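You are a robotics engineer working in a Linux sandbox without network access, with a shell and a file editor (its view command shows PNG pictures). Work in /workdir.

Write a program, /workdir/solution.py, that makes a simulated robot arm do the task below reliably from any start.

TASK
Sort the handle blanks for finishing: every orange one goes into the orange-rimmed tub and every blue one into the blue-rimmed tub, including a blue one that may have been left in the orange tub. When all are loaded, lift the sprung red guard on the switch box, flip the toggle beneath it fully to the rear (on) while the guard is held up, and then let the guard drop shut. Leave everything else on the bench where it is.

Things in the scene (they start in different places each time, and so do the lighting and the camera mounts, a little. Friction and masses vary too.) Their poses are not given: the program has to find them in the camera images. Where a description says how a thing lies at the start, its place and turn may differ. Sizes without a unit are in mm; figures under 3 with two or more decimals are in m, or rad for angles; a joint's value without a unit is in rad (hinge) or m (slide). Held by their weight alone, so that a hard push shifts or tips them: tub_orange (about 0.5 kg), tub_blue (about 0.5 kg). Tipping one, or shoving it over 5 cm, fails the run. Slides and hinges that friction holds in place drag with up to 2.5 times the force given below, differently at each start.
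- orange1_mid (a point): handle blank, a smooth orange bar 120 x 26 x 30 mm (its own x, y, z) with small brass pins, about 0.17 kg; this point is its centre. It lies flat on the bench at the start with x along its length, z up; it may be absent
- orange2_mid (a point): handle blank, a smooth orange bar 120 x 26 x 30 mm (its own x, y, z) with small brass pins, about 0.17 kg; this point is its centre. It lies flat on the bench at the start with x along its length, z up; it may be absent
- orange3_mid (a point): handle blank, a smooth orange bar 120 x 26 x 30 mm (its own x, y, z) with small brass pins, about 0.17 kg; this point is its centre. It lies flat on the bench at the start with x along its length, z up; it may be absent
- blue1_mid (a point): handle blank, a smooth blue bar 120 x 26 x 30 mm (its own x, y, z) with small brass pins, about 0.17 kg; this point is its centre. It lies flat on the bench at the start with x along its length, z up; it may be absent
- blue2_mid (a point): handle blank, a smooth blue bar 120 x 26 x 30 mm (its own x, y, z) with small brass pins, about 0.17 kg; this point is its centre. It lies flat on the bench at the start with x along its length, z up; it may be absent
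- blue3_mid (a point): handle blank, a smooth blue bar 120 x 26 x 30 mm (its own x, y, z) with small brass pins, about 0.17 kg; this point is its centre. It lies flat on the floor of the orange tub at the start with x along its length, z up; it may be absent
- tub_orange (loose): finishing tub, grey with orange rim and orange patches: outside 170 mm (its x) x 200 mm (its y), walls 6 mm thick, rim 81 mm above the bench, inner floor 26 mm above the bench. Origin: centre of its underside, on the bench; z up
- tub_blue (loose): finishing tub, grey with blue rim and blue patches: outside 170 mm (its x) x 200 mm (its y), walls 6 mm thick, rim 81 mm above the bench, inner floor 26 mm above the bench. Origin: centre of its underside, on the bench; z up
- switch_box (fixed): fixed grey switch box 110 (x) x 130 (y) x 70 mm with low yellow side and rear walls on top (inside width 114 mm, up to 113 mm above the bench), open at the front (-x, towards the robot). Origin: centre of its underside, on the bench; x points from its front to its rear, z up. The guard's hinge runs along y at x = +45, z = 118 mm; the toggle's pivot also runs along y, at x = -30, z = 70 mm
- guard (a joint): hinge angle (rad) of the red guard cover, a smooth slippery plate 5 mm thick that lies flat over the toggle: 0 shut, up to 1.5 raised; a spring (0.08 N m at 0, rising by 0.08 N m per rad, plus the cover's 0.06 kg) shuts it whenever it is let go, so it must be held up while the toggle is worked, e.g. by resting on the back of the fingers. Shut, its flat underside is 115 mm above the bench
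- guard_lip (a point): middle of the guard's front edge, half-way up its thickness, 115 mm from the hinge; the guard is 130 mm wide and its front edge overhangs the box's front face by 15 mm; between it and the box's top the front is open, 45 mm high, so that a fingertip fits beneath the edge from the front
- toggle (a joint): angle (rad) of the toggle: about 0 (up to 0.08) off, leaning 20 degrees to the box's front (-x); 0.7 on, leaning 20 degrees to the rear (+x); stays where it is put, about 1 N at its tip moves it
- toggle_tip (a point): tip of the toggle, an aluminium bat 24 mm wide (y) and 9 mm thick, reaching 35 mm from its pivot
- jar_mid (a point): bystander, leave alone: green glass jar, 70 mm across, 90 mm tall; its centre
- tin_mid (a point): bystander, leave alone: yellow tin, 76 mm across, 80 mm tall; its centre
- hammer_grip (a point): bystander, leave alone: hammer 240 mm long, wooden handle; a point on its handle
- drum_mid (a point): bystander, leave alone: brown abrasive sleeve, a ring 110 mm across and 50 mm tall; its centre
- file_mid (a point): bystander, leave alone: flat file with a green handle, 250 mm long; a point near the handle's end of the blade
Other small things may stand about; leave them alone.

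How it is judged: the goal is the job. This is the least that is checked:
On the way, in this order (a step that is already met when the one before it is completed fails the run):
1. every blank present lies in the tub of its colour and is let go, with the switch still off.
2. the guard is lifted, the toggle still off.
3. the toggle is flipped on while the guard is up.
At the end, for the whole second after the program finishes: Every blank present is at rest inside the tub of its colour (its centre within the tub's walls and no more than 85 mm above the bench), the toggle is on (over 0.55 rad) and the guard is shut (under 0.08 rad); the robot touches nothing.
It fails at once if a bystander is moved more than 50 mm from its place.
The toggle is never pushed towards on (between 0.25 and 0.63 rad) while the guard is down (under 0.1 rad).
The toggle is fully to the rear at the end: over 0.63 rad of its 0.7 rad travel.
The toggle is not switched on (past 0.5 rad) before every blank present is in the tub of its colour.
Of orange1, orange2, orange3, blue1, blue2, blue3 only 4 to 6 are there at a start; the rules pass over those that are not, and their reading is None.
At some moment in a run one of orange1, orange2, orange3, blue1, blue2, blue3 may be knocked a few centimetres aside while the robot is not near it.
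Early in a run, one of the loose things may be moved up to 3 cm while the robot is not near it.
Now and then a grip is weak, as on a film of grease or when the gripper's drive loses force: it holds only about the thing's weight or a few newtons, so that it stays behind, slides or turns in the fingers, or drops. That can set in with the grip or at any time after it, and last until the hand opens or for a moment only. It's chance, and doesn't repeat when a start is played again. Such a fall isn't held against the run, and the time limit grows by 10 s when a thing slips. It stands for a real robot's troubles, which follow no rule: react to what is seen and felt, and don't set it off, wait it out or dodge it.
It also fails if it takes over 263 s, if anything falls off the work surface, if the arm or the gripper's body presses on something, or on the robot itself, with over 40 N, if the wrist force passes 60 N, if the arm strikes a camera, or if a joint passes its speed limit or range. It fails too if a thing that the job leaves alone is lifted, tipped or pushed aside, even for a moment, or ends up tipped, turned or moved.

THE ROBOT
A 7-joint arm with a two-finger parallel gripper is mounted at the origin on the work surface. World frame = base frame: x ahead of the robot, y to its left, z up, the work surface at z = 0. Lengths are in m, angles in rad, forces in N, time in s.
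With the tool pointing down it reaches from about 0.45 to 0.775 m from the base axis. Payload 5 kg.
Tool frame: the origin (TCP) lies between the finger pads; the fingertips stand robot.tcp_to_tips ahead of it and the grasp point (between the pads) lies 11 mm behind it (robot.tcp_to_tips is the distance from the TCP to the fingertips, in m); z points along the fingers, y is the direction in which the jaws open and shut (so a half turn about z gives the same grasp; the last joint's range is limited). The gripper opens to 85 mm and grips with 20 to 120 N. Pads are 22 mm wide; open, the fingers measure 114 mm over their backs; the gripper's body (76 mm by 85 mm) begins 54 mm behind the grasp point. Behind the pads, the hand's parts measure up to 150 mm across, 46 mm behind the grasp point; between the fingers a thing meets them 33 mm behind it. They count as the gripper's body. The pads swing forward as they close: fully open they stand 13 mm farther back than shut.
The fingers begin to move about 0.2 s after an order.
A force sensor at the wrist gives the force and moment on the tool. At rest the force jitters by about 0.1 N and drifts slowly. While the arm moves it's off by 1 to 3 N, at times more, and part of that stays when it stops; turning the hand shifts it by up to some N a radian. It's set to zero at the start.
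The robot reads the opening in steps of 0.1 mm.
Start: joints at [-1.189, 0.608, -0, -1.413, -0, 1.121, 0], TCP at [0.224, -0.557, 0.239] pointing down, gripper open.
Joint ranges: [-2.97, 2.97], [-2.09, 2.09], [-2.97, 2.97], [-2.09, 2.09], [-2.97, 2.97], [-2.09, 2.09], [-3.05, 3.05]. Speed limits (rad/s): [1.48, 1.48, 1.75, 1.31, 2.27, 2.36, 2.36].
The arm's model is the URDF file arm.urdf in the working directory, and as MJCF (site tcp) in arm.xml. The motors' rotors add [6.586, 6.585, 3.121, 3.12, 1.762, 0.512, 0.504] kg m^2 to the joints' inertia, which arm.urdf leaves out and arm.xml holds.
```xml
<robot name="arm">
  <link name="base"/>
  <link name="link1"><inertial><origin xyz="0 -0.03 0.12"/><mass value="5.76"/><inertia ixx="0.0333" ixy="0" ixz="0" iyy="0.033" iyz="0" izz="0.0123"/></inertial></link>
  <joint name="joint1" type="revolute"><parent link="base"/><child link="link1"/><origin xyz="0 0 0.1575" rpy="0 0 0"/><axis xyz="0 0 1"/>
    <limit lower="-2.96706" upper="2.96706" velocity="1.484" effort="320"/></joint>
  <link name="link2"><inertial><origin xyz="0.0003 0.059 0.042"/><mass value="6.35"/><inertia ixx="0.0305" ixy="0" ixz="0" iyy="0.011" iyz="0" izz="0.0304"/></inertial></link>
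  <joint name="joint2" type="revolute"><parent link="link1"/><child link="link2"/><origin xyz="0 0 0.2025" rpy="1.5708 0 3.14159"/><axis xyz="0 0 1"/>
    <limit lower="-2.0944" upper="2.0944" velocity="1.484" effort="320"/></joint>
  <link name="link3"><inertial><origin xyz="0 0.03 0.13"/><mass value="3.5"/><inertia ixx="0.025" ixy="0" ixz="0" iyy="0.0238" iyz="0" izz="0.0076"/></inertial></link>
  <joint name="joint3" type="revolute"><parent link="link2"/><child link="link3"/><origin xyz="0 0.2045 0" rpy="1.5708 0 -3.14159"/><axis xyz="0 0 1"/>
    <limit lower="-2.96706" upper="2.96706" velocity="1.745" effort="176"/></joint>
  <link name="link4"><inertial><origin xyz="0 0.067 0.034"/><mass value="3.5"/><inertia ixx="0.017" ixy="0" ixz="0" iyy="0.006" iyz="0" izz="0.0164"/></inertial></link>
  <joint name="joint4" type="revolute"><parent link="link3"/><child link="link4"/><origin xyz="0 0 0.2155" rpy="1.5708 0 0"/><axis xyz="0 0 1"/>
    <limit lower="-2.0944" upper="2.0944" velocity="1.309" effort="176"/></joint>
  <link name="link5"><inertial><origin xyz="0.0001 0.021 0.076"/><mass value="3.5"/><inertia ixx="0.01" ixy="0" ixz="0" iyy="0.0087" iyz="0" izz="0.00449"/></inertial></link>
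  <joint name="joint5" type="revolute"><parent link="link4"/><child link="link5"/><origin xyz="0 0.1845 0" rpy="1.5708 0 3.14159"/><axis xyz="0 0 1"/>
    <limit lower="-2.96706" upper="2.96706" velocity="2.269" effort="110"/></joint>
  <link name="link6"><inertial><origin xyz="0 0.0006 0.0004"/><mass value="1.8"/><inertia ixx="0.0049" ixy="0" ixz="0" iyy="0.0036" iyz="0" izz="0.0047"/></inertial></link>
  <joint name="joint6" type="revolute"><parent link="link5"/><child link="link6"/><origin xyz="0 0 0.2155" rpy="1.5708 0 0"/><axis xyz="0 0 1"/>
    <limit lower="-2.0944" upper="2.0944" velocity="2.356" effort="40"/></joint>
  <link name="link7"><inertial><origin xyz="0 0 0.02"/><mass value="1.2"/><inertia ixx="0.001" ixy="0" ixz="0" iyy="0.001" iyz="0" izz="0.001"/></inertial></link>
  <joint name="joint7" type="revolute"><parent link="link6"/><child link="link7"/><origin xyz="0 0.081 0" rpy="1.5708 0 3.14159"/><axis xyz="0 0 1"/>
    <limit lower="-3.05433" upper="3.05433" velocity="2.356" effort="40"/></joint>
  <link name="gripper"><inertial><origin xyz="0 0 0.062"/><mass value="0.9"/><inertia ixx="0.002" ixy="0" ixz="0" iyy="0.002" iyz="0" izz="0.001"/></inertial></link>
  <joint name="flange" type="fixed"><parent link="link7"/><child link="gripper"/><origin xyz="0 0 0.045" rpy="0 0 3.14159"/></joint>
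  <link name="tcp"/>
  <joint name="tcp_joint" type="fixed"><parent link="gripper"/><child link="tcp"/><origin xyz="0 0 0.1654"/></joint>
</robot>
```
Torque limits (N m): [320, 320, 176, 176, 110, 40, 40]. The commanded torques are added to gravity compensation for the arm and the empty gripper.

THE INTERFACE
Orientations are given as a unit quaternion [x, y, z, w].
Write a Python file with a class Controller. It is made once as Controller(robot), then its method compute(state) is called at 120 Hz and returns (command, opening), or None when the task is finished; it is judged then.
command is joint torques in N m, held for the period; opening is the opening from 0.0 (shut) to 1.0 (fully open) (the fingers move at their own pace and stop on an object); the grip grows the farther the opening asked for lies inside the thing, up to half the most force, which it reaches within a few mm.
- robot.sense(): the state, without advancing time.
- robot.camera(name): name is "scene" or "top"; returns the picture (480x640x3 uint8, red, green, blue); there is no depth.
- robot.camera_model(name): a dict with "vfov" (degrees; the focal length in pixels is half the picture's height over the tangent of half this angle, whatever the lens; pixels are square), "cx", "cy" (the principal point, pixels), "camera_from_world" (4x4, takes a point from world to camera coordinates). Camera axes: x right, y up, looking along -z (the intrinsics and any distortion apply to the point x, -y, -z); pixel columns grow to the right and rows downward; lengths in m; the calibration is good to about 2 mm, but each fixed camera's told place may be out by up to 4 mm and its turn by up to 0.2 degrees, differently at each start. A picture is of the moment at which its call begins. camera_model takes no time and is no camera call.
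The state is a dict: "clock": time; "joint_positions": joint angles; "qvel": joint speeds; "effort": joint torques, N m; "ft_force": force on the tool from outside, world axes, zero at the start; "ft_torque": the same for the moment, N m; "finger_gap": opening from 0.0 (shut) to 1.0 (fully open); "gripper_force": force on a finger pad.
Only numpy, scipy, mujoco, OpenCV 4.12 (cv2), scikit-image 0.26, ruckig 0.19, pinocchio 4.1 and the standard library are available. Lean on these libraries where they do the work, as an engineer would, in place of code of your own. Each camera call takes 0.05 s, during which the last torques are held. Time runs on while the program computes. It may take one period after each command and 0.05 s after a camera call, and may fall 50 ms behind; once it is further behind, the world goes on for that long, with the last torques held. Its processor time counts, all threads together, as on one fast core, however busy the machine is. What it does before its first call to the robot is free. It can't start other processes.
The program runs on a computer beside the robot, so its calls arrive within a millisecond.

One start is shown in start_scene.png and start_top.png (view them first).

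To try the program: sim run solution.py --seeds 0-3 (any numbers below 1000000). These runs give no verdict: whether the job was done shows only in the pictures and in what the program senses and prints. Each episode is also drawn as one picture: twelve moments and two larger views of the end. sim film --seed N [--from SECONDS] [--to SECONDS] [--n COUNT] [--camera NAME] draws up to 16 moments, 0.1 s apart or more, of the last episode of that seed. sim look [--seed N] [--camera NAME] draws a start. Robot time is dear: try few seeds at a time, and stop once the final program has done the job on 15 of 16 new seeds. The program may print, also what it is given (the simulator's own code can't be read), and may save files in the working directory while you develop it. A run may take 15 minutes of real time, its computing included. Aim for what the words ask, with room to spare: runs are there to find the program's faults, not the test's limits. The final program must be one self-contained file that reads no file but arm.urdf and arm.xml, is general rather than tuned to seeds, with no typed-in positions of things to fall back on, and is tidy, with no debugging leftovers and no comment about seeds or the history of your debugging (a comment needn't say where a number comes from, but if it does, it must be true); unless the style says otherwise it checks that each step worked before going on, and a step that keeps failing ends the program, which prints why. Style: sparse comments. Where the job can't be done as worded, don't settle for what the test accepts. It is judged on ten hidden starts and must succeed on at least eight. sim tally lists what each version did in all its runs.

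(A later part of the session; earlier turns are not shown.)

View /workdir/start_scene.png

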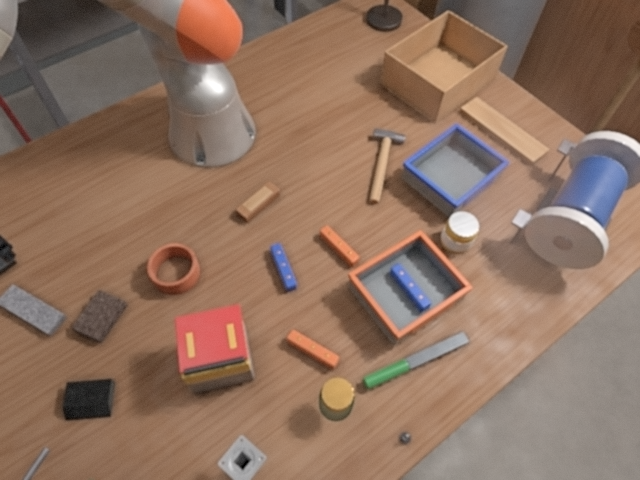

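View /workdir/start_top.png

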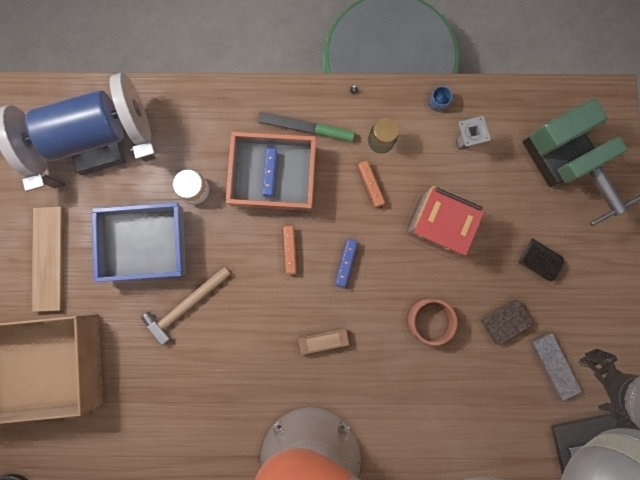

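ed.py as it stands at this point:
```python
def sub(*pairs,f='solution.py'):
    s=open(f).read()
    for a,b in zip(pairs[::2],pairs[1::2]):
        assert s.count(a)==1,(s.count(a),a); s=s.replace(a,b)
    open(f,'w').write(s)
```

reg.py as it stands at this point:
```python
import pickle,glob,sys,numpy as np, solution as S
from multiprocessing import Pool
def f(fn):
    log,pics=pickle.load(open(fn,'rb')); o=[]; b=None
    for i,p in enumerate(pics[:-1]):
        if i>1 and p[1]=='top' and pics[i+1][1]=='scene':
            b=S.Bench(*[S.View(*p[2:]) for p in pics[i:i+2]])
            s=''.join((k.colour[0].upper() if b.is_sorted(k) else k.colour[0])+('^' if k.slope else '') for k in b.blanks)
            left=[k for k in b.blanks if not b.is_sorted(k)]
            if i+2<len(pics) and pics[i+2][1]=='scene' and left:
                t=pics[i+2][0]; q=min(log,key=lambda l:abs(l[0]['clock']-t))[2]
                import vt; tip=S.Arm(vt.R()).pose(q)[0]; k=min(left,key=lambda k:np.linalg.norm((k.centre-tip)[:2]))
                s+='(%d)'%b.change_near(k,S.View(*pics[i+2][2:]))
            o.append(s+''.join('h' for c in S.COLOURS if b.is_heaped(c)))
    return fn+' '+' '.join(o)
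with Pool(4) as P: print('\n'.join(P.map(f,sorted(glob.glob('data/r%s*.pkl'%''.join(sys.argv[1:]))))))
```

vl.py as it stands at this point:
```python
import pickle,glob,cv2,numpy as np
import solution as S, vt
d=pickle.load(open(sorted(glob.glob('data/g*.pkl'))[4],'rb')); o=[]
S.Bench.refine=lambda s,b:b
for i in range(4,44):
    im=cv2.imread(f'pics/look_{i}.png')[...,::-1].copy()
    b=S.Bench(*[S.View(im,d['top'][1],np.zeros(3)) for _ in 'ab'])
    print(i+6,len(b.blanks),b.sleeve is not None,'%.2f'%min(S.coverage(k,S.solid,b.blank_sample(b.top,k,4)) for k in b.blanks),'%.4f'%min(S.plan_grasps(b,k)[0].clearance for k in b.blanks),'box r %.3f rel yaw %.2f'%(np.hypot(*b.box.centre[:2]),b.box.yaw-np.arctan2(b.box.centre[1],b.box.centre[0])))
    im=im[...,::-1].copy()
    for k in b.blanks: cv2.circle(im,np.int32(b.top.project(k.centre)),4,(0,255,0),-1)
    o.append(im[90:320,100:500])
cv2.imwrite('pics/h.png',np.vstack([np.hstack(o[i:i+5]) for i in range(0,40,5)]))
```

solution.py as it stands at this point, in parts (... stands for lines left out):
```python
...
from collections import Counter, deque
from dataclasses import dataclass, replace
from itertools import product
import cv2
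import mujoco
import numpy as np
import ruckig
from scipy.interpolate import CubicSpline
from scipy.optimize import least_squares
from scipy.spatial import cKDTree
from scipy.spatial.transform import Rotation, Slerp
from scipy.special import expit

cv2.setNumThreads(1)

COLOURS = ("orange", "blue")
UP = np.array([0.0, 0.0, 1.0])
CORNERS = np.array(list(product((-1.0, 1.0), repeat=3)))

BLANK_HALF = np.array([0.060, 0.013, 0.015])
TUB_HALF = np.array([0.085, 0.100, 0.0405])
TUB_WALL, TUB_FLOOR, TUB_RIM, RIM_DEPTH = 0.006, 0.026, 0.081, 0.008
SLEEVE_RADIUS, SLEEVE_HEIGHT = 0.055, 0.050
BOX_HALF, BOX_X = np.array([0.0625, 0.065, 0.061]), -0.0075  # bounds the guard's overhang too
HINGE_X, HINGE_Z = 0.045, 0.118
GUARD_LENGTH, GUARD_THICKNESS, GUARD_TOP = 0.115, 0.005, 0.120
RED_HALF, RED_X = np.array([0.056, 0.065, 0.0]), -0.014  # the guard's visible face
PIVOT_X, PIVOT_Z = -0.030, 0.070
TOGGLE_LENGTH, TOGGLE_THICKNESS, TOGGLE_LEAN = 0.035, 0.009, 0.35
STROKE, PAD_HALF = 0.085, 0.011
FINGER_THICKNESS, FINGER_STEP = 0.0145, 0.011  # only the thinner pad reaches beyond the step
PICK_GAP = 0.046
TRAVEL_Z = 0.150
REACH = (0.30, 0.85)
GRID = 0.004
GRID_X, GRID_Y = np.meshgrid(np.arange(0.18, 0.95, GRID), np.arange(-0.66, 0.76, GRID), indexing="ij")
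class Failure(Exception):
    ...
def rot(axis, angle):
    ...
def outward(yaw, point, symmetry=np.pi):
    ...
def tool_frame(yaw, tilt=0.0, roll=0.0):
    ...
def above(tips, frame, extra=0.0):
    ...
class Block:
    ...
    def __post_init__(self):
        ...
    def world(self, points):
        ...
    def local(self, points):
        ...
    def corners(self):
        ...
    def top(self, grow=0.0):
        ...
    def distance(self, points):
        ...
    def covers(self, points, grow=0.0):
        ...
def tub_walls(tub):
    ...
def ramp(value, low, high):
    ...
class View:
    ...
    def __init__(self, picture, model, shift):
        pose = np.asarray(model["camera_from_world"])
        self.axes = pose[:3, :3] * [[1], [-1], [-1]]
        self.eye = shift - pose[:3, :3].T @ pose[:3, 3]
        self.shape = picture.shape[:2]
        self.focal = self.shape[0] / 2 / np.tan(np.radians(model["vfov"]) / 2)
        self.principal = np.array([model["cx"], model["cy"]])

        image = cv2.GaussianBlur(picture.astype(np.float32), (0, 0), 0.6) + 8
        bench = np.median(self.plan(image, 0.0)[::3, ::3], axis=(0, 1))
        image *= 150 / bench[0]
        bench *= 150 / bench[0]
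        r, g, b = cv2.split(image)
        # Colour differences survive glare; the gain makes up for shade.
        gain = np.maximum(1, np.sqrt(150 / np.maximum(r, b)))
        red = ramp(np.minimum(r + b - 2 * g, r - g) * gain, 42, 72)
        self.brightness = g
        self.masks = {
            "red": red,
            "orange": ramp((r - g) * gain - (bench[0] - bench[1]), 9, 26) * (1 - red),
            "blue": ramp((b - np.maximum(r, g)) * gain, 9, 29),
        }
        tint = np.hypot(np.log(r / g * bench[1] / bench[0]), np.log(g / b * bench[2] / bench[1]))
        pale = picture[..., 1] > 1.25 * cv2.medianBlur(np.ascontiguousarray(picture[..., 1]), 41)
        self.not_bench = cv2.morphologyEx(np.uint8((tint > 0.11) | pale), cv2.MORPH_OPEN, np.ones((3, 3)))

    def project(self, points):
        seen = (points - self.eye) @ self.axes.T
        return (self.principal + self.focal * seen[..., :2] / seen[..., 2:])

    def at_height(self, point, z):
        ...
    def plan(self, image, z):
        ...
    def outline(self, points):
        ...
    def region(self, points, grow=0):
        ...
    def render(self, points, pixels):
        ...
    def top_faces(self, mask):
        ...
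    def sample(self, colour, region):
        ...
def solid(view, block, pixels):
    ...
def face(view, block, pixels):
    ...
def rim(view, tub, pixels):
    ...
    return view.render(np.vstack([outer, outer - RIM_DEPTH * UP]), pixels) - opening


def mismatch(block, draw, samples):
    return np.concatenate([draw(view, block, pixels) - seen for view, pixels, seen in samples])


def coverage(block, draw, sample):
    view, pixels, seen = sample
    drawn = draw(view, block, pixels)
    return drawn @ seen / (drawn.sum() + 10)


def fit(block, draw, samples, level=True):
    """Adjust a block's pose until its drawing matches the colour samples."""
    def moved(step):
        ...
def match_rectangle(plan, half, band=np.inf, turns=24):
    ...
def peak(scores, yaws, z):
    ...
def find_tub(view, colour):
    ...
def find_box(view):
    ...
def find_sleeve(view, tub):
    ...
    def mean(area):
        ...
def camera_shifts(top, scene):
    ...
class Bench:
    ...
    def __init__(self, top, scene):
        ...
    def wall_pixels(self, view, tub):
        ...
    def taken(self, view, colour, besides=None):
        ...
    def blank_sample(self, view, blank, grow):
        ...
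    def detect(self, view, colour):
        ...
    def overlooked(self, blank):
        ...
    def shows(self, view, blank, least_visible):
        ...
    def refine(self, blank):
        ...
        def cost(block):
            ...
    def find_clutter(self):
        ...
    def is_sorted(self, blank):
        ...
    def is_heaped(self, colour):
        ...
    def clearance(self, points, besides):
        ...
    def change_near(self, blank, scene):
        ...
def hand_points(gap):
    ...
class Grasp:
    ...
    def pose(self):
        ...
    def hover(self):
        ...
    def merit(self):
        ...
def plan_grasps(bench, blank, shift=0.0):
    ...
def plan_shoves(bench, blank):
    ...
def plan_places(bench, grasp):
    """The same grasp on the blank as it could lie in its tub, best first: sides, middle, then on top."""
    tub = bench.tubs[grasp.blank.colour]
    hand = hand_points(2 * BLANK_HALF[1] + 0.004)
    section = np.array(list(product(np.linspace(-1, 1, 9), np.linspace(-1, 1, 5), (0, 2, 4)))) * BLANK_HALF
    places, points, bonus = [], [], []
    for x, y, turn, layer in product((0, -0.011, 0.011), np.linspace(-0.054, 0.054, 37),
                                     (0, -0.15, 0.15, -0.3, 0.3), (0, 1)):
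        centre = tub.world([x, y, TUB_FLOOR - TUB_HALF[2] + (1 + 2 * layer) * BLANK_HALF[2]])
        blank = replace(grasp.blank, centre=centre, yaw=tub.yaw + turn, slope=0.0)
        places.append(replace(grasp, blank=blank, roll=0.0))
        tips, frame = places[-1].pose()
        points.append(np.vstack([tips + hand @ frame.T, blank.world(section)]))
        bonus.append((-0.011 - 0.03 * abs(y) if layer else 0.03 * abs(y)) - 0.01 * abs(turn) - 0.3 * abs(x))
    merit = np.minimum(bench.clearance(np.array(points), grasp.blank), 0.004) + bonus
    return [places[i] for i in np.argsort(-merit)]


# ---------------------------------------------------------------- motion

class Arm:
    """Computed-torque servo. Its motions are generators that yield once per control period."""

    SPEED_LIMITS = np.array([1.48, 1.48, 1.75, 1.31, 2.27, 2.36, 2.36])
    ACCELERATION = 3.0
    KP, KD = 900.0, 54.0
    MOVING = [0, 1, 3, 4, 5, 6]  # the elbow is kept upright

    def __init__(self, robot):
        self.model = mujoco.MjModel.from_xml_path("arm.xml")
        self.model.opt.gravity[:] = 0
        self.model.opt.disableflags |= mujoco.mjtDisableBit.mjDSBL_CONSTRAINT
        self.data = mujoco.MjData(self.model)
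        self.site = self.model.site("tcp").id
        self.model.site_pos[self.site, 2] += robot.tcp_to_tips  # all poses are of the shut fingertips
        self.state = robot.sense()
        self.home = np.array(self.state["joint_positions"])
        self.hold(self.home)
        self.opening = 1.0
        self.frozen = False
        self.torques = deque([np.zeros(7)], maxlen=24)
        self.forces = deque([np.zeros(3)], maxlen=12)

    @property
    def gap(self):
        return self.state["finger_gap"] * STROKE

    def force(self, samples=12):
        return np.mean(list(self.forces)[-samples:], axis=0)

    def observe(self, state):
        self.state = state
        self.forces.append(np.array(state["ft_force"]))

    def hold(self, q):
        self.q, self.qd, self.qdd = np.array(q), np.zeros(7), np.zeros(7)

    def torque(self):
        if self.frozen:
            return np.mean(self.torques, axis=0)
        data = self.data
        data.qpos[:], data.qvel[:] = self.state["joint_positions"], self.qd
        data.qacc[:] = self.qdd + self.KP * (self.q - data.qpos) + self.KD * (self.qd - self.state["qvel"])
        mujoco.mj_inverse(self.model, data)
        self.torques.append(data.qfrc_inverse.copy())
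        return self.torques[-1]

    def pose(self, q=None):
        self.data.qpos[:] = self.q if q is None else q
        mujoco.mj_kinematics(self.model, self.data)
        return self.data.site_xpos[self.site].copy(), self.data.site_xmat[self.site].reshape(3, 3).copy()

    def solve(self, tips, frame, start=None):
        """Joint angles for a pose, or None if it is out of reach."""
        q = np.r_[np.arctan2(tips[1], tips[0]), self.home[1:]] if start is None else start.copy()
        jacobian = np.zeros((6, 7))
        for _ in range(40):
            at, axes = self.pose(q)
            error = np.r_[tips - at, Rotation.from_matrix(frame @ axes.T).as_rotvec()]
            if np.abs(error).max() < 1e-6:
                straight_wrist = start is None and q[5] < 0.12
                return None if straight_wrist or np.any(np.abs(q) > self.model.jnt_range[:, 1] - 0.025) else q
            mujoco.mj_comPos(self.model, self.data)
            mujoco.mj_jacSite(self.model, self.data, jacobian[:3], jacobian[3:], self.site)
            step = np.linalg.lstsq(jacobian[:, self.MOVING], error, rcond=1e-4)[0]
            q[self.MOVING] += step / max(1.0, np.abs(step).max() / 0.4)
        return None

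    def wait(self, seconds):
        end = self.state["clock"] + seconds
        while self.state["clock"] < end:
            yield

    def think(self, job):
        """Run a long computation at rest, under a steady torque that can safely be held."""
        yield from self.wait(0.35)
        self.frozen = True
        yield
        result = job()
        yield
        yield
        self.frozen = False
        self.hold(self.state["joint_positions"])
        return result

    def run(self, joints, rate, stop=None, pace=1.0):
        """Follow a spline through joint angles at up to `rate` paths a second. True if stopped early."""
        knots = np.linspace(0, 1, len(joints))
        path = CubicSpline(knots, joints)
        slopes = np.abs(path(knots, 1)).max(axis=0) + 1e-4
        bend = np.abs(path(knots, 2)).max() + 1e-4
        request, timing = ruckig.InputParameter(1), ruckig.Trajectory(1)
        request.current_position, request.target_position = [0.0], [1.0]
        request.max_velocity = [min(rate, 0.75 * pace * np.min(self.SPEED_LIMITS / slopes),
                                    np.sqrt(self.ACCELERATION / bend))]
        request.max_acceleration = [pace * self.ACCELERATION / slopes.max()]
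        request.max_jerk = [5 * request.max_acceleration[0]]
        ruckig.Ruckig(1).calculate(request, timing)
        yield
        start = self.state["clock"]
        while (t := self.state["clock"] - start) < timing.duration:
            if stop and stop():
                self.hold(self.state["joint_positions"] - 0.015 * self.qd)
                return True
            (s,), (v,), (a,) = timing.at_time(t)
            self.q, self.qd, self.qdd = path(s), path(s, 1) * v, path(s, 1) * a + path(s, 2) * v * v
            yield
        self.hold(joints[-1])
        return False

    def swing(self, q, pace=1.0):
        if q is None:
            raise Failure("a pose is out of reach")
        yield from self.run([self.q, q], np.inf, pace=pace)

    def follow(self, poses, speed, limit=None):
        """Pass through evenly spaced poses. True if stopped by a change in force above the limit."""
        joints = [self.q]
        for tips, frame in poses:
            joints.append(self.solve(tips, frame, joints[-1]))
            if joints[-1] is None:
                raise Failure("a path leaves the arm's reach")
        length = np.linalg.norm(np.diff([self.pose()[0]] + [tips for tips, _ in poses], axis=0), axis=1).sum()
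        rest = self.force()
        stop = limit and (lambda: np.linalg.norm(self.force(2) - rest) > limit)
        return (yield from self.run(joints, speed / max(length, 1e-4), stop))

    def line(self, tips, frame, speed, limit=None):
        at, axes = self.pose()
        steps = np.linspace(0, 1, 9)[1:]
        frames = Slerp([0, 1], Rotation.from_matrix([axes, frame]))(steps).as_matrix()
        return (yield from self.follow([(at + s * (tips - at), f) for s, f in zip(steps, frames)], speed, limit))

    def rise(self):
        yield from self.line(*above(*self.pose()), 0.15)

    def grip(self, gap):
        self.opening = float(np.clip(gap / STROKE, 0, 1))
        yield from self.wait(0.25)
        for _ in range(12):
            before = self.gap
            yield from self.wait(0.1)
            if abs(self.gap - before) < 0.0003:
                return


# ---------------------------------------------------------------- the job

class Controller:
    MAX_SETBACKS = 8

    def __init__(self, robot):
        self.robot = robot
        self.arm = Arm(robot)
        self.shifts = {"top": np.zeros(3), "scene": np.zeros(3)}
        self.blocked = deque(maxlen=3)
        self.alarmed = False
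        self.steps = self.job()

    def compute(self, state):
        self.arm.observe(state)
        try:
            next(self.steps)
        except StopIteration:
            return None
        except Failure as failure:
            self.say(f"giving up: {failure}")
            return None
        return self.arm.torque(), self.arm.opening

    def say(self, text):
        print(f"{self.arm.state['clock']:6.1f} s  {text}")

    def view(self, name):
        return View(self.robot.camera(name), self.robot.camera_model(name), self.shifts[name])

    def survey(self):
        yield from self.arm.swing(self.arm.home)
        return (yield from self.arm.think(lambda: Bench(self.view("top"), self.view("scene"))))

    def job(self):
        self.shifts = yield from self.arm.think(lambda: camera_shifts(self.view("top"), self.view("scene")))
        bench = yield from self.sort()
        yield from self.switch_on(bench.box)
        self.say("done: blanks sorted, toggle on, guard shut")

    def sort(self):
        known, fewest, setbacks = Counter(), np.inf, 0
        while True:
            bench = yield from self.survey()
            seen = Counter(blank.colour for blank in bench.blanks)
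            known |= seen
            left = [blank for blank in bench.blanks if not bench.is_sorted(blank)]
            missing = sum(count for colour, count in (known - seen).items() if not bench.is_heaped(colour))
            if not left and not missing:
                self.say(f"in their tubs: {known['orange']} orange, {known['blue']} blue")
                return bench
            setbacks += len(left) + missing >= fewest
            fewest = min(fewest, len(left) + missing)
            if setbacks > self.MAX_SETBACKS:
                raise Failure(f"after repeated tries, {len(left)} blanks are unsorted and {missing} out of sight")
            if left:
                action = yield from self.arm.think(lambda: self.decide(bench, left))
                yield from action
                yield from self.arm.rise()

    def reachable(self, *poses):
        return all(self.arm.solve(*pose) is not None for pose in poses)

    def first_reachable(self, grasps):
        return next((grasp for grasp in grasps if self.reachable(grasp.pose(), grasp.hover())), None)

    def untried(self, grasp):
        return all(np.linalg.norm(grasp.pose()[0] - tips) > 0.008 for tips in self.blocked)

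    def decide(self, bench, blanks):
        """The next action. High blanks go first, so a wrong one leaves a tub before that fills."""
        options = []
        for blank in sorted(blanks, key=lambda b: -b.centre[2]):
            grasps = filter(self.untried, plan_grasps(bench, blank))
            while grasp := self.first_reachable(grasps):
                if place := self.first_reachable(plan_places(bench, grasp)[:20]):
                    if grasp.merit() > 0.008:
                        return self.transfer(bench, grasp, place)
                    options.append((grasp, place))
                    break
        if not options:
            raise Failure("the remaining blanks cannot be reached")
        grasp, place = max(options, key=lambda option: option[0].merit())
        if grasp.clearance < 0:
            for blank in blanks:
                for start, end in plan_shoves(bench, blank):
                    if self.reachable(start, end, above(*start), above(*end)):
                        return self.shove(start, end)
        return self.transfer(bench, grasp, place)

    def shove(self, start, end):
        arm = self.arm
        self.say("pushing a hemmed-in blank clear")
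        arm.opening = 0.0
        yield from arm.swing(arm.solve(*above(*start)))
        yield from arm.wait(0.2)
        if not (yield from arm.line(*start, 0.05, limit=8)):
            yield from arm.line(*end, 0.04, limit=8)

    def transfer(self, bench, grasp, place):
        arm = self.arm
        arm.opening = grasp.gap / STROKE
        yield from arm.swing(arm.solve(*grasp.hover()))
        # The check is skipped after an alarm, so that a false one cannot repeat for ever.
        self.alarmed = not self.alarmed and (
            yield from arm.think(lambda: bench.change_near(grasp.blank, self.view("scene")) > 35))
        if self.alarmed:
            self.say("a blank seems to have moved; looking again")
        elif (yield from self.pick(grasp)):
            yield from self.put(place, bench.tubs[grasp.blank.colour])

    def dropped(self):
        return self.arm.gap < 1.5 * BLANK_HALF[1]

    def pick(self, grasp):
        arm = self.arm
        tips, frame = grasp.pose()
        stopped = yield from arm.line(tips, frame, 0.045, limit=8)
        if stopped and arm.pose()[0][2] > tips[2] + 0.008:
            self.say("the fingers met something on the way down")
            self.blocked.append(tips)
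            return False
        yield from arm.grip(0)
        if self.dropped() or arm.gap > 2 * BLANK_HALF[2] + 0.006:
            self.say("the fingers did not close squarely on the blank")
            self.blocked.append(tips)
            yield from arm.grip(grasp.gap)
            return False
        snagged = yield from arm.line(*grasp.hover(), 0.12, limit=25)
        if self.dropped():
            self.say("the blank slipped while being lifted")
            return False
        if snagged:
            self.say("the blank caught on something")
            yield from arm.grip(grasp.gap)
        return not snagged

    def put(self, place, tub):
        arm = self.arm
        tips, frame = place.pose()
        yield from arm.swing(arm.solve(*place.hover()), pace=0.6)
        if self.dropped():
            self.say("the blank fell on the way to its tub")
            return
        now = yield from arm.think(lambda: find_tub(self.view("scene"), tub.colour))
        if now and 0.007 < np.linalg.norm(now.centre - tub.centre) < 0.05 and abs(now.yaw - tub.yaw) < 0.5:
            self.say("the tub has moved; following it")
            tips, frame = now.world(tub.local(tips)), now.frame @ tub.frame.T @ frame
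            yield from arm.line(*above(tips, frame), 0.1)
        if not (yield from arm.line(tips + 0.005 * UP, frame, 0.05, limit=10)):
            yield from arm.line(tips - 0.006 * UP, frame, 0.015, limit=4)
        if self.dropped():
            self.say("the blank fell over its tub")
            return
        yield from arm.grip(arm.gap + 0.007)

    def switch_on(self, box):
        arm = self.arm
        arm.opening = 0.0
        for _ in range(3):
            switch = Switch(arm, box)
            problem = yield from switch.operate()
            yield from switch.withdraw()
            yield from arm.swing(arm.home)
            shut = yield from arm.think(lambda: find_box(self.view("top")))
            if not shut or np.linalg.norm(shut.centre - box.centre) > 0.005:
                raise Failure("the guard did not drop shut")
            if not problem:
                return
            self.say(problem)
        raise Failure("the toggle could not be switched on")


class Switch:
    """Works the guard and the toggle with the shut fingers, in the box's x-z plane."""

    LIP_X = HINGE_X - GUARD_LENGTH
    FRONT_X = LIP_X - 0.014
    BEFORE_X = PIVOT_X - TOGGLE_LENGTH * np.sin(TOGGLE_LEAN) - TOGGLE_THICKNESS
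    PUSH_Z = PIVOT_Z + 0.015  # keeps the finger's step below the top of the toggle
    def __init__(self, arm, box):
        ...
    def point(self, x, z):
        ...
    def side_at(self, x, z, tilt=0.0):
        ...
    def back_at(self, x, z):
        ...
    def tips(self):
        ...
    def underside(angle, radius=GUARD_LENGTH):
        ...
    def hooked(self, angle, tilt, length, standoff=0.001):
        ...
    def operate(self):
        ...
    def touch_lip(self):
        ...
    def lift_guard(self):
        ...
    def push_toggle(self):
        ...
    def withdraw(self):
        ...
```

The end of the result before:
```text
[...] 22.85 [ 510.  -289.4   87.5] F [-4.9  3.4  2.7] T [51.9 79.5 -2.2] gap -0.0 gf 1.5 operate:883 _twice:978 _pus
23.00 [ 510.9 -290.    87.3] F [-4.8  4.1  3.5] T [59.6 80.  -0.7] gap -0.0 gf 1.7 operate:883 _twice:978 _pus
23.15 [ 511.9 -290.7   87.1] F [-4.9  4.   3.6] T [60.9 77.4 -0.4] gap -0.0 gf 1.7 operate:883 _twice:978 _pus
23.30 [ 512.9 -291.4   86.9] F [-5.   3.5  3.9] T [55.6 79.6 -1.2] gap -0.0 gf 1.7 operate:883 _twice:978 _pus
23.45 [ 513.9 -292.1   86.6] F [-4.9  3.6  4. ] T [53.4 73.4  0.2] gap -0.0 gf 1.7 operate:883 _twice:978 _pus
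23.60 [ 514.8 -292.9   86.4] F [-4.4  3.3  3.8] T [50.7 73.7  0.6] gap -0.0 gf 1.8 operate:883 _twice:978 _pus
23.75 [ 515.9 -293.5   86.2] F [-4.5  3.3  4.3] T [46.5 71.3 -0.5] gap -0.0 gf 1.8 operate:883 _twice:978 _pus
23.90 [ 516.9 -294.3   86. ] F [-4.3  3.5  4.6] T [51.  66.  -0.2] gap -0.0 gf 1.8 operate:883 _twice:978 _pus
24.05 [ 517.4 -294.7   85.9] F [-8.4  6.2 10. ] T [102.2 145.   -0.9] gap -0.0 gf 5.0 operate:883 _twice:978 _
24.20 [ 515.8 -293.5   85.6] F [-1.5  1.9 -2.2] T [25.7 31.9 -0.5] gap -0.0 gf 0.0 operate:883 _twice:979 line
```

```bash
cd /workdir; python - <<'E'
from ed import sub
sub('PIVOT_Z + 0.015  #','PIVOT_Z + 0.016  #',
'''            known |= seen
''','''            if known.total() < FEWEST_BLANKS:
                known |= seen
''',
'''            if not left and not missing:
                self.say(f"in their tubs: {known['orange']} orange, {known['blue']} blue")''','''            missing += max(0, FEWEST_BLANKS - known.total())
            if not left and not missing:
                self.say("seen in their tubs: " + ", ".join(f"{seen[c]} of {known[c]} {c}" for c in COLOURS))''',
'''COLOURS = ("orange", "blue")
''','''COLOURS = ("orange", "blue")
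FEWEST_BLANKS = 4
''',
'return (self.principal + self.focal * seen[..., :2] / seen[..., 2:])','return self.principal + self.focal * seen[..., :2] / seen[..., 2:]',
'''def coverage(block, draw, sample):
    view, pixels, seen = sample
    drawn = draw(view, block, pixels)
    return drawn @ seen / (drawn.sum() + 10)''','''def coverage(block, draw, sample):
    view, pixels, seen = sample
    drawn = draw(view, block, pixels)
    return drawn @ seen / (drawn.sum() + 1)''')
E
wc -l solution.py; awk 'length>120' solution.py; sed -n '/^class Bench/,/^def hand_points/p' solution.py; sim run solution.py --seeds 100-103
```

```text
947 solution.py
class Bench:
    """What one pair of pictures shows, taken with the arm out of the way."""

    def __init__(self, top, scene):
        self.views = self.top, self.scene = top, scene
        self.tubs = {c: find_tub(top, c) or find_tub(scene, c) for c in COLOURS}
        self.box = find_box(top) or find_box(scene)
        if not (self.box and all(self.tubs.values())):
            raise Failure("cannot see both tubs and the shut guard")
        self.sleeve = find_sleeve(top, self.tubs["orange"])
        self.blanks = []
        for view, colour in product(self.views, COLOURS):
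            self.detect(view, colour)
        for i, blank in enumerate(self.blanks):
            self.blanks[i] = self.refine(blank)
        self.clutter = self.find_clutter()

    def wall_pixels(self, view, tub):
        mouth = tub.top(-TUB_WALL - 0.005)
        return view.region(tub.corners(), 2) & ~(view.region(mouth) & view.region(mouth - RIM_DEPTH * UP))

    def taken(self, view, colour, besides=None):
        """Pixels whose colour is explained by something other than the given blank."""
        taken = self.wall_pixels(view, self.tubs[colour]) | view.region(self.box.top(), 2)
        if colour == "orange" and self.sleeve is not None:
            taken |= view.region(self.sleeve, 1)
        for other in self.blanks:
            if other is not besides and other.colour == colour:
                taken |= view.region(other.corners(), 1)
        return taken

    def blank_sample(self, view, blank, grow):
        hidden = view.region(self.box.corners(), 1)
        for tub in self.tubs.values():
            hidden |= self.wall_pixels(view, tub) if tub.covers(blank.centre) else view.region(tub.corners(), 2)
        for other in self.blanks:
            if other.colour != blank.colour:
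                hidden |= view.region(other.corners())
        unknown = hidden & (view.masks[blank.colour] < 0.5) | self.taken(view, blank.colour, blank)
        return view.sample(blank.colour, view.region(blank.corners(), grow) & ~unknown)

    def detect(self, view, colour):
        height = 2 * BLANK_HALF[2]
        faces = view.plan(view.top_faces(view.masks[colour] * ~self.taken(view, colour)), height)
        scores, yaws = match_rectangle(faces, BLANK_HALF)
        cells = np.dstack([GRID_X, GRID_Y, np.full_like(GRID_X, height)])
        found = []
        for _ in range(8):
            score, centre, yaw = peak(scores, yaws, height)
            if score < 0.22:
                break
            distance = Block(colour, centre, yaw, BLANK_HALF).distance(cells)
            if faces[distance < 0].mean() > 0.35:
                in_tub = view.at_height(centre, TUB_FLOOR + height)
                if any(tub.covers(in_tub) for tub in self.tubs.values()):
                    centre = in_tub
                found.append(Block(colour, centre - BLANK_HALF[2] * UP, yaw, BLANK_HALF))
                faces[distance < 0.004] = 0
            scores[distance < 0.006] = 0
        if view is self.scene:
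            found = [blank for blank in found if self.overlooked(blank)]
        # Neighbours are entered before fitting, so that none is drawn towards another's pixels.
        self.blanks += found
        for rough in found:
            self.blanks.remove(rough)
            blank = fit(rough, solid, [self.blank_sample(view, rough, 7)])
            if self.shows(view, blank, 0.3):
                self.blanks.append(blank)

    def overlooked(self, blank):
        others = [other.centre for other in self.blanks if other.colour == blank.colour]
        return all(np.linalg.norm(c - blank.centre) > 0.09 for c in others) and self.shows(self.top, blank, 0.05)

    def shows(self, view, blank, least_visible):
        _, pixels, seen = self.blank_sample(view, blank, 4)
        drawn = solid(view, blank, pixels)
        filled = drawn @ seen / (drawn.sum() + 1)
        spilt = (1 - drawn) @ seen / ((1 - drawn).sum() + 1)
        visible = drawn.sum() / cv2.contourArea(np.float32(view.outline(blank.corners())))
        return filled > 0.55 and filled - spilt > 0.25 and visible > least_visible

    def refine(self, blank):
        """Fit in both pictures; a blank counts as raised or sloping only if that fits clearly better."""
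        samples = [self.blank_sample(self.top, blank, 6), self.blank_sample(self.scene, blank, 28)]

        def cost(block):
            return np.sum(mismatch(block, solid, samples) ** 2)

        level = fit(blank, solid, samples[:1])
        fits = []
        for slope in (-0.6, 0, 0.6):
            guesses = [replace(level, centre=self.top.at_height(level.centre, level.centre[2] + rise), slope=slope)
                       for rise in (0.02, 0.04, 0.06, 0.08)]
            fits.append(fit(min(guesses, key=cost), solid, samples, level=False))
        free = min(fits, key=cost)
        if free.centre[2] > level.centre[2] + 0.014 and cost(free) < cost(level) - 80:
            return free
        return level

    def find_clutter(self):
        """Points where both pictures show something that is not the bench or part of the job."""
        unknown = self.top.not_bench.copy()
        for block in [self.box, *self.tubs.values(), *self.blanks]:
            unknown[self.top.region(block.corners(), 4)] = 0
        points, filled = [], np.zeros(GRID_X.shape, bool)
        for z in np.arange(0.09, 0, -0.01):
            filled |= (self.top.plan(unknown, z) & self.scene.plan(self.scene.not_bench, z)) > 0
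            points.append(np.column_stack([GRID_X[filled], GRID_Y[filled], np.full(filled.sum(), z)]))
        return cKDTree(np.vstack(points if self.sleeve is None else points + [self.sleeve]))

    def is_sorted(self, blank):
        ends = blank.world([[BLANK_HALF[0], 0, 0], [-BLANK_HALF[0], 0, 0]])
        tub = self.tubs[blank.colour]
        sticks_out = blank.slope and not tub.covers(ends, 0.020)
        return tub.covers(blank.centre, -2 * TUB_WALL) and blank.centre[2] < TUB_RIM - 0.002 and not sticks_out

    def is_heaped(self, colour):
        """Whether the tub shows signs of blanks hiding each other."""
        tub = self.tubs[colour]
        if any(tub.covers(b.centre) and b.centre[2] > TUB_FLOOR + 2 * BLANK_HALF[2] for b in self.blanks):
            return True
        spare = [view.masks[colour] * (view.region(tub.top()) & ~self.taken(view, colour)) for view in self.views]
        return any(cv2.morphologyEx(mask, cv2.MORPH_OPEN, np.ones((5, 5))).sum() > 80 for mask in spare)

    def clearance(self, points, besides):
        """Least distance from each set of points to anything but the given blank."""
        blocks = [self.box] + [b for b in self.blanks if b is not besides]
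        blocks += [wall for tub in self.tubs.values() for wall in tub_walls(tub)]
        middle = points.mean(axis=(0, 1))
        extent = np.linalg.norm(points - middle, axis=-1).max() + 0.02
        distances = [b.distance(points) for b in blocks if b.distance(middle) < extent]
        # Bystanders get a wider berth than the things that may be touched.
        distances.append(2 * self.clutter.query(points, distance_upper_bound=0.02)[0] - 0.016)
        return np.min(distances, axis=(0, 2))

    def change_near(self, blank, scene):
        """How many pixels near the blank have newly taken a blank's colour in a later scene picture."""
        near = self.scene.region(blank.corners(), 25)
        return sum(np.sum(near & (scene.masks[c] > 0.6) & (cv2.dilate(self.scene.masks[c], np.ones((3, 3))) < 0.3)
                          & ~self.taken(self.scene, c)) for c in COLOURS)


# ---------------------------------------------------------------- planning

def hand_points(gap):
seed 100: ran (138.39 s, 11.46 s of it while the program computed)
  peaks (forces smoothed over 0.04 s; joint_speed as a share of its limit): {'wrist_N': 13.83, 'joint_speed': 0.75}
  printed:
     110.4 s  seen in their tubs: 3 of 3 orange, 3 of 3 blue
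     137.1 s  done: blanks sorted, toggle on, guard shut
seed 101: ran (102.66 s, 7.36 s of it while the program computed)
  peaks (forces smoothed over 0.04 s; joint_speed as a share of its limit): {'wrist_N': 14.49, 'joint_speed': 0.75}
  printed:
      74.9 s  seen in their tubs: 1 of 1 orange, 3 of 3 blue
     101.4 s  done: blanks sorted, toggle on, guard shut
seed 102: ran (100.87 s, 7.38 s of it while the program computed)
  peaks (forces smoothed over 0.04 s; joint_speed as a share of its limit): {'wrist_N': 16.65, 'joint_speed': 0.75}
  printed:
      72.8 s  seen in their tubs: 3 of 3 orange, 1 of 1 blue
      99.6 s  giving up: the guard did not drop shut
seed 103: ran (137.21 s, 11.35 s of it while the program computed)
  peaks (forces smoothed over 0.04 s; joint_speed as a share of its limit): {'wrist_N': 15.96, 'joint_speed': 0.75}
  printed:
     109.4 s  seen in their tubs: 3 of 3 orange, 3 of 3 blue
     135.9 s  done: blanks sorted, toggle on, guard shut
seed 100 drawn, picture: /workdir/pics/film_28_100.png
seed 101 drawn, picture: /workdir/pics/film_28_101.png
seed 102 drawn, picture: /workdir/pics/film_28_102.png
seed 103 drawn, picture: /workdir/pics/film_28_103.png
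4 run
```

View /workdir/pics/film_28_102.png

```bash
cd /workdir; sim look --seed 102 --camera top; python - <<'E'
import pickle,glob,cv2,numpy as np, solution as S
d=pickle.load(open(sorted(glob.glob('data/g*.pkl'))[4],'rb'))
for i in list(range(4,44))+[max(int(f.split('_')[1][:-4]) for f in glob.glob('pics/look*'))]:
    im=cv2.imread(f'pics/look_{i}.png')[...,::-1].copy(); v=S.View(im,d['top'][1],np.zeros(3))
    sc,c,y=S.peak(*S.match_rectangle(v.plan(v.masks['red'],.12),S.RED_HALF),.12); u=np.int32(v.project(c))
    print('%.2f'%sc,im[u[1],u[0]],end='; ')
print(S.find_box(v))
E
```

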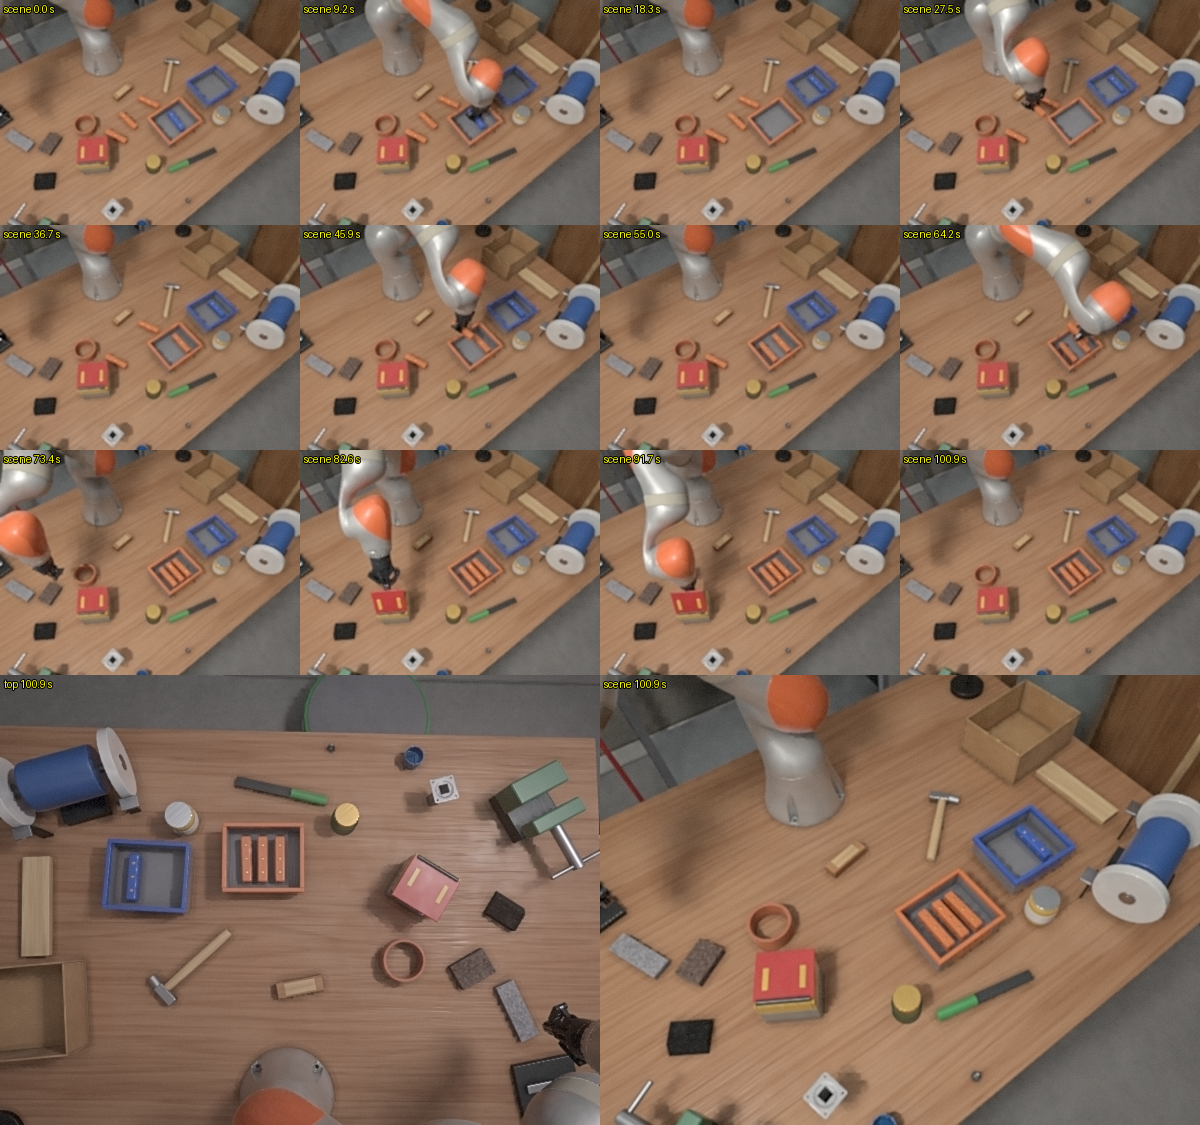

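```text
picture: /workdir/pics/look_44.png
0.76 [190  94  94]; 0.73 [141  67  67]; 0.69 [200 121 122]; 0.78 [195  91  90]; 0.73 [214 111 111]; 0.57 [205 135 134]; 0.66 [210 103 103]; 0.81 [191  85  84]; 0.73 [174  84  85]; 0.73 [193 112 113]; 0.72 [171  85  83]; 0.76 [189  89  88]; 0.71 [181  86  86]; 0.67 [169  86  86]; 0.76 [179  82  82]; 0.78 [216 111 111]; 0.76 [159  75  74]; 0.75 [198  90  90]; 0.79 [210 112 113]; 0.70 [198  88  87]; 0.67 [203 107 107]; 0.71 [153  68  68]; 0.66 [172  71  71]; 0.73 [178  92  92]; 0.75 [214 114 112]; 0.70 [156  82  80]; 0.79 [201  96  95]; 0.71 [199  85  85]; 0.72 [203 120 120]; 0.64 [220 144 144]; 0.70 [186  86  85]; 0.78 [207 110 106]; 0.81 [207 106 106]; 0.72 [199 100 100]; 0.70 [152  66  66]; 0.77 [196  99  98]; 0.63 [143  72  73]; 0.73 [156  72  72]; 0.72 [196  89  90]; 0.75 [174  83  82]; 0.36 [187 133 134]; Block(colour='red', centre=array([ 0.52035588, -0.3385156 ,  0.061     ]), yaw=np.float64(-0.5543357247501978), half=array([0.0625, 0.065 , 0.061 ]), slope=0.0)
```

```bash
cd /workdir; python - <<'E'
from ed import sub
sub('ramp(np.minimum(r + b - 2 * g, r - g) * gain, 42, 72)','ramp((r - g - 2.5 * np.abs(g - b)) * gain, 20, 42)',
'''            shut = yield from arm.think(lambda: find_box(self.view("top")))
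            if not shut or np.linalg.norm(shut.centre - box.centre) > 0.005:
''','''            found = yield from arm.think(lambda: [find_box(self.view(name)) for name in ("top", "scene")])
            if not any(shut and np.linalg.norm(shut.centre - box.centre) < 0.004 for shut in found):
''')
E
python - <<'E'
import pickle,glob,cv2,numpy as np, solution as S
d=pickle.load(open(sorted(glob.glob('data/g*.pkl'))[4],'rb'))
score=lambda v:S.peak(*S.match_rectangle(v.plan(v.masks['red'],.12),S.RED_HALF),.12)[0]
print(*['%.2f'%score(S.View(cv2.imread(f'pics/look_{i}.png')[...,::-1].copy(),d['top'][1],np.zeros(3))) for i in range(4,45)])
for f in sorted(glob.glob('data/[gr]*.pkl')):
    d=pickle.load(open(f,'rb')); V=[S.View(*x,np.zeros(3)) for x in ([d['top'],d['scene']] if 'g1' in f else [p[2:4] for p in d[1][:2]])]
    a,b=map(S.find_box,V); t,u=[S.find_tub(v,'blue') for v in V]; print('%.2f %.2f'%tuple(map(score,V)),((b.centre-a.centre)*1e3).round(1),((u.centre-t.centre)*1e3).round(1),round(b.yaw-a.yaw,3))
E
OMP_NUM_THREADS=1 python reg.py | cut -c1-130;  python vl.py | awk '{a=a $2; b=b substr($3,1,1); c=c " " $NF} END{print a; print b; print c}'; echo 4455565666456446465445545656656664644645
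```

```text
0.66 0.73 0.67 0.66 0.67 0.73 0.68 0.74 0.66 0.71 0.78 0.68 0.67 0.70 0.75 0.70 0.72 0.67 0.72 0.69 0.68 0.65 0.72 0.64 0.67 0.68 0.72 0.67 0.74 0.65 0.68 0.74 0.76 0.64 0.67 0.68 0.73 0.66 0.67 0.67 0.71
0.72 0.74 [ 1.2  1.7 -0. ] [ 2.2 -2.2  0. ] 0.005
0.73 0.75 [ 7.5 -4.   0. ] [ 6.  -3.9  0. ] 0.007
0.71 0.76 [ 0.6 -0.7  0. ] [-0.7  1.6  0. ] -0.001
0.70 0.74 [-4.3  1.5 -0. ] [-4.8  2.4  0. ] -0.001
0.69 0.76 [ 1.9 -4.3  0. ] [ 0.1 -4.1  0. ] 0.005
0.78 0.79 [ 3.2 -2.9 -0. ] [0.2 1.5 0. ] 0.004
0.73 0.75 [-1.1 -0.8  0. ] [-0.4  0.1  0. ] 0.004
0.66 0.72 [-6.   0.6  0. ] [-2.4  5.8  0. ] -0.008
0.71 0.76 [ 0.6 -0.7  0. ] [-0.7  1.6  0. ] -0.001
0.73 0.75 [ 5.5 -3.   0. ] [ 6.9 -5.5  0. ] -0.01
0.73 0.75 [ 5.5 -3.   0. ] [ 6.9 -5.5  0. ] -0.01
0.66 0.72 [3.1 4.2 0. ] [1.8 3.1 0. ] 0.002
0.72 0.75 [ 7.5 -4.   0. ] [ 6. -4.  0.] 0.008
0.72 0.74 [1.2 1.7 0. ] [ 2.3 -2.2  0. ] 0.005
0.70 0.74 [-4.3  1.5  0. ] [-4.8  2.3  0. ] -0.001
0.72 0.70 [-2.5  1.   0. ] [-1.3  0.5  0. ] -0.0
0.73 0.75 [3.1 6.5 0. ] [5.2 4.8 0. ] -0.009
0.77 0.79 [-3.5  3.5  0. ] [-4.8  3.8  0. ] 0.004
0.71 0.74 [-0.3  1.   0. ] [-4.1  1.2  0. ] -0.001
0.72 0.70 [-2.5  1.   0. ] [-1.3  0.5  0. ] -0.0
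0.72 0.70 [-2.5  1.   0. ] [-1.3  0.5  0. ] -0.0
0.75 0.79 [ 0.7 -3.3 -0. ] [ 1.7 -6.1  0. ] -0.001
data/r172780532.pkl ooobbb(0) oooBbb(0) ooOBbb(0) oOOBbb(0) oOOBbb(0) OO^Bbb(0)h OO^BBb(0)h OO^Bb^hh OO^Bb^hh OO^Bb^hh OO^Bb^hh OO
data/r180416616.pkl ooob
data/r183216644.pkl ooob
data/r184477956.pkl obbb(0) obbB^(0)h ObbB^(0)h ObbB(0) OBbB OBbB^(0)h OBBB^h
data/r186166152.pkl ooobbb(0) ooobBb(0) ooObBb(358) ooOBbb(0) oOOBbb(0) OOOBbb OOObBb(0) OOObBB(0)h OOOBBBh OOOBBBh OOOBBBh
data/r186166153.pkl ooobbb(0) oooBbb(0) ooOBbb(0) oOOBbb(0) OOOBbb(0) OOOBBb(0) OOOBBB
data/r186166174.pkl ooobb(0) ooobB(0) oOoBb(0) OOoBb(0) OOoBB(0) OOOBB
data/r189384436.pkl ooobb(0) ooobB^(0)h ooobB^(0)h ooObB^(0)h oOObB^(0)h OOObB^(0)h OOOBB^h
data/r191304708.pkl oobbb(0) ooBbb(0) oOBbb(0) OOBbb(0) OOBbB(0) OOBBB
data/r191304716.pkl oobb(0) Oobb(0) OObb(0) OOBb(0) OOBb(0) OOBB
data/r191304763.pkl oobbb(0) oobbB(0) oObbB(0) OObbB(0) OObBB(0) OOBBB
data/r195396546.pkl ooobb
data/r197421076.pkl ooobb
data/r197421153.pkl ooobbb
4455565666456446465445545656656664644645
TTTTTTTTTTTTTTTTTTTTTTTTTTTTTTTTTTTTTTTT
 0.03 -0.04 -0.18 -0.06 -0.05 -0.15 0.11 0.03 -0.17 -0.13 0.07 -0.13 0.12 -0.03 0.11 0.12 0.20 -0.09 -0.17 0.01 0.12 0.11 -0.03 -0.07 0.26 0.30 0.09 0.19 0.02 0.00 -0.13 0.06 0.02 0.19 0.27 0.19 0.14 -0.02 0.19 0.05
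4455565666456446465445545656656664644645
```

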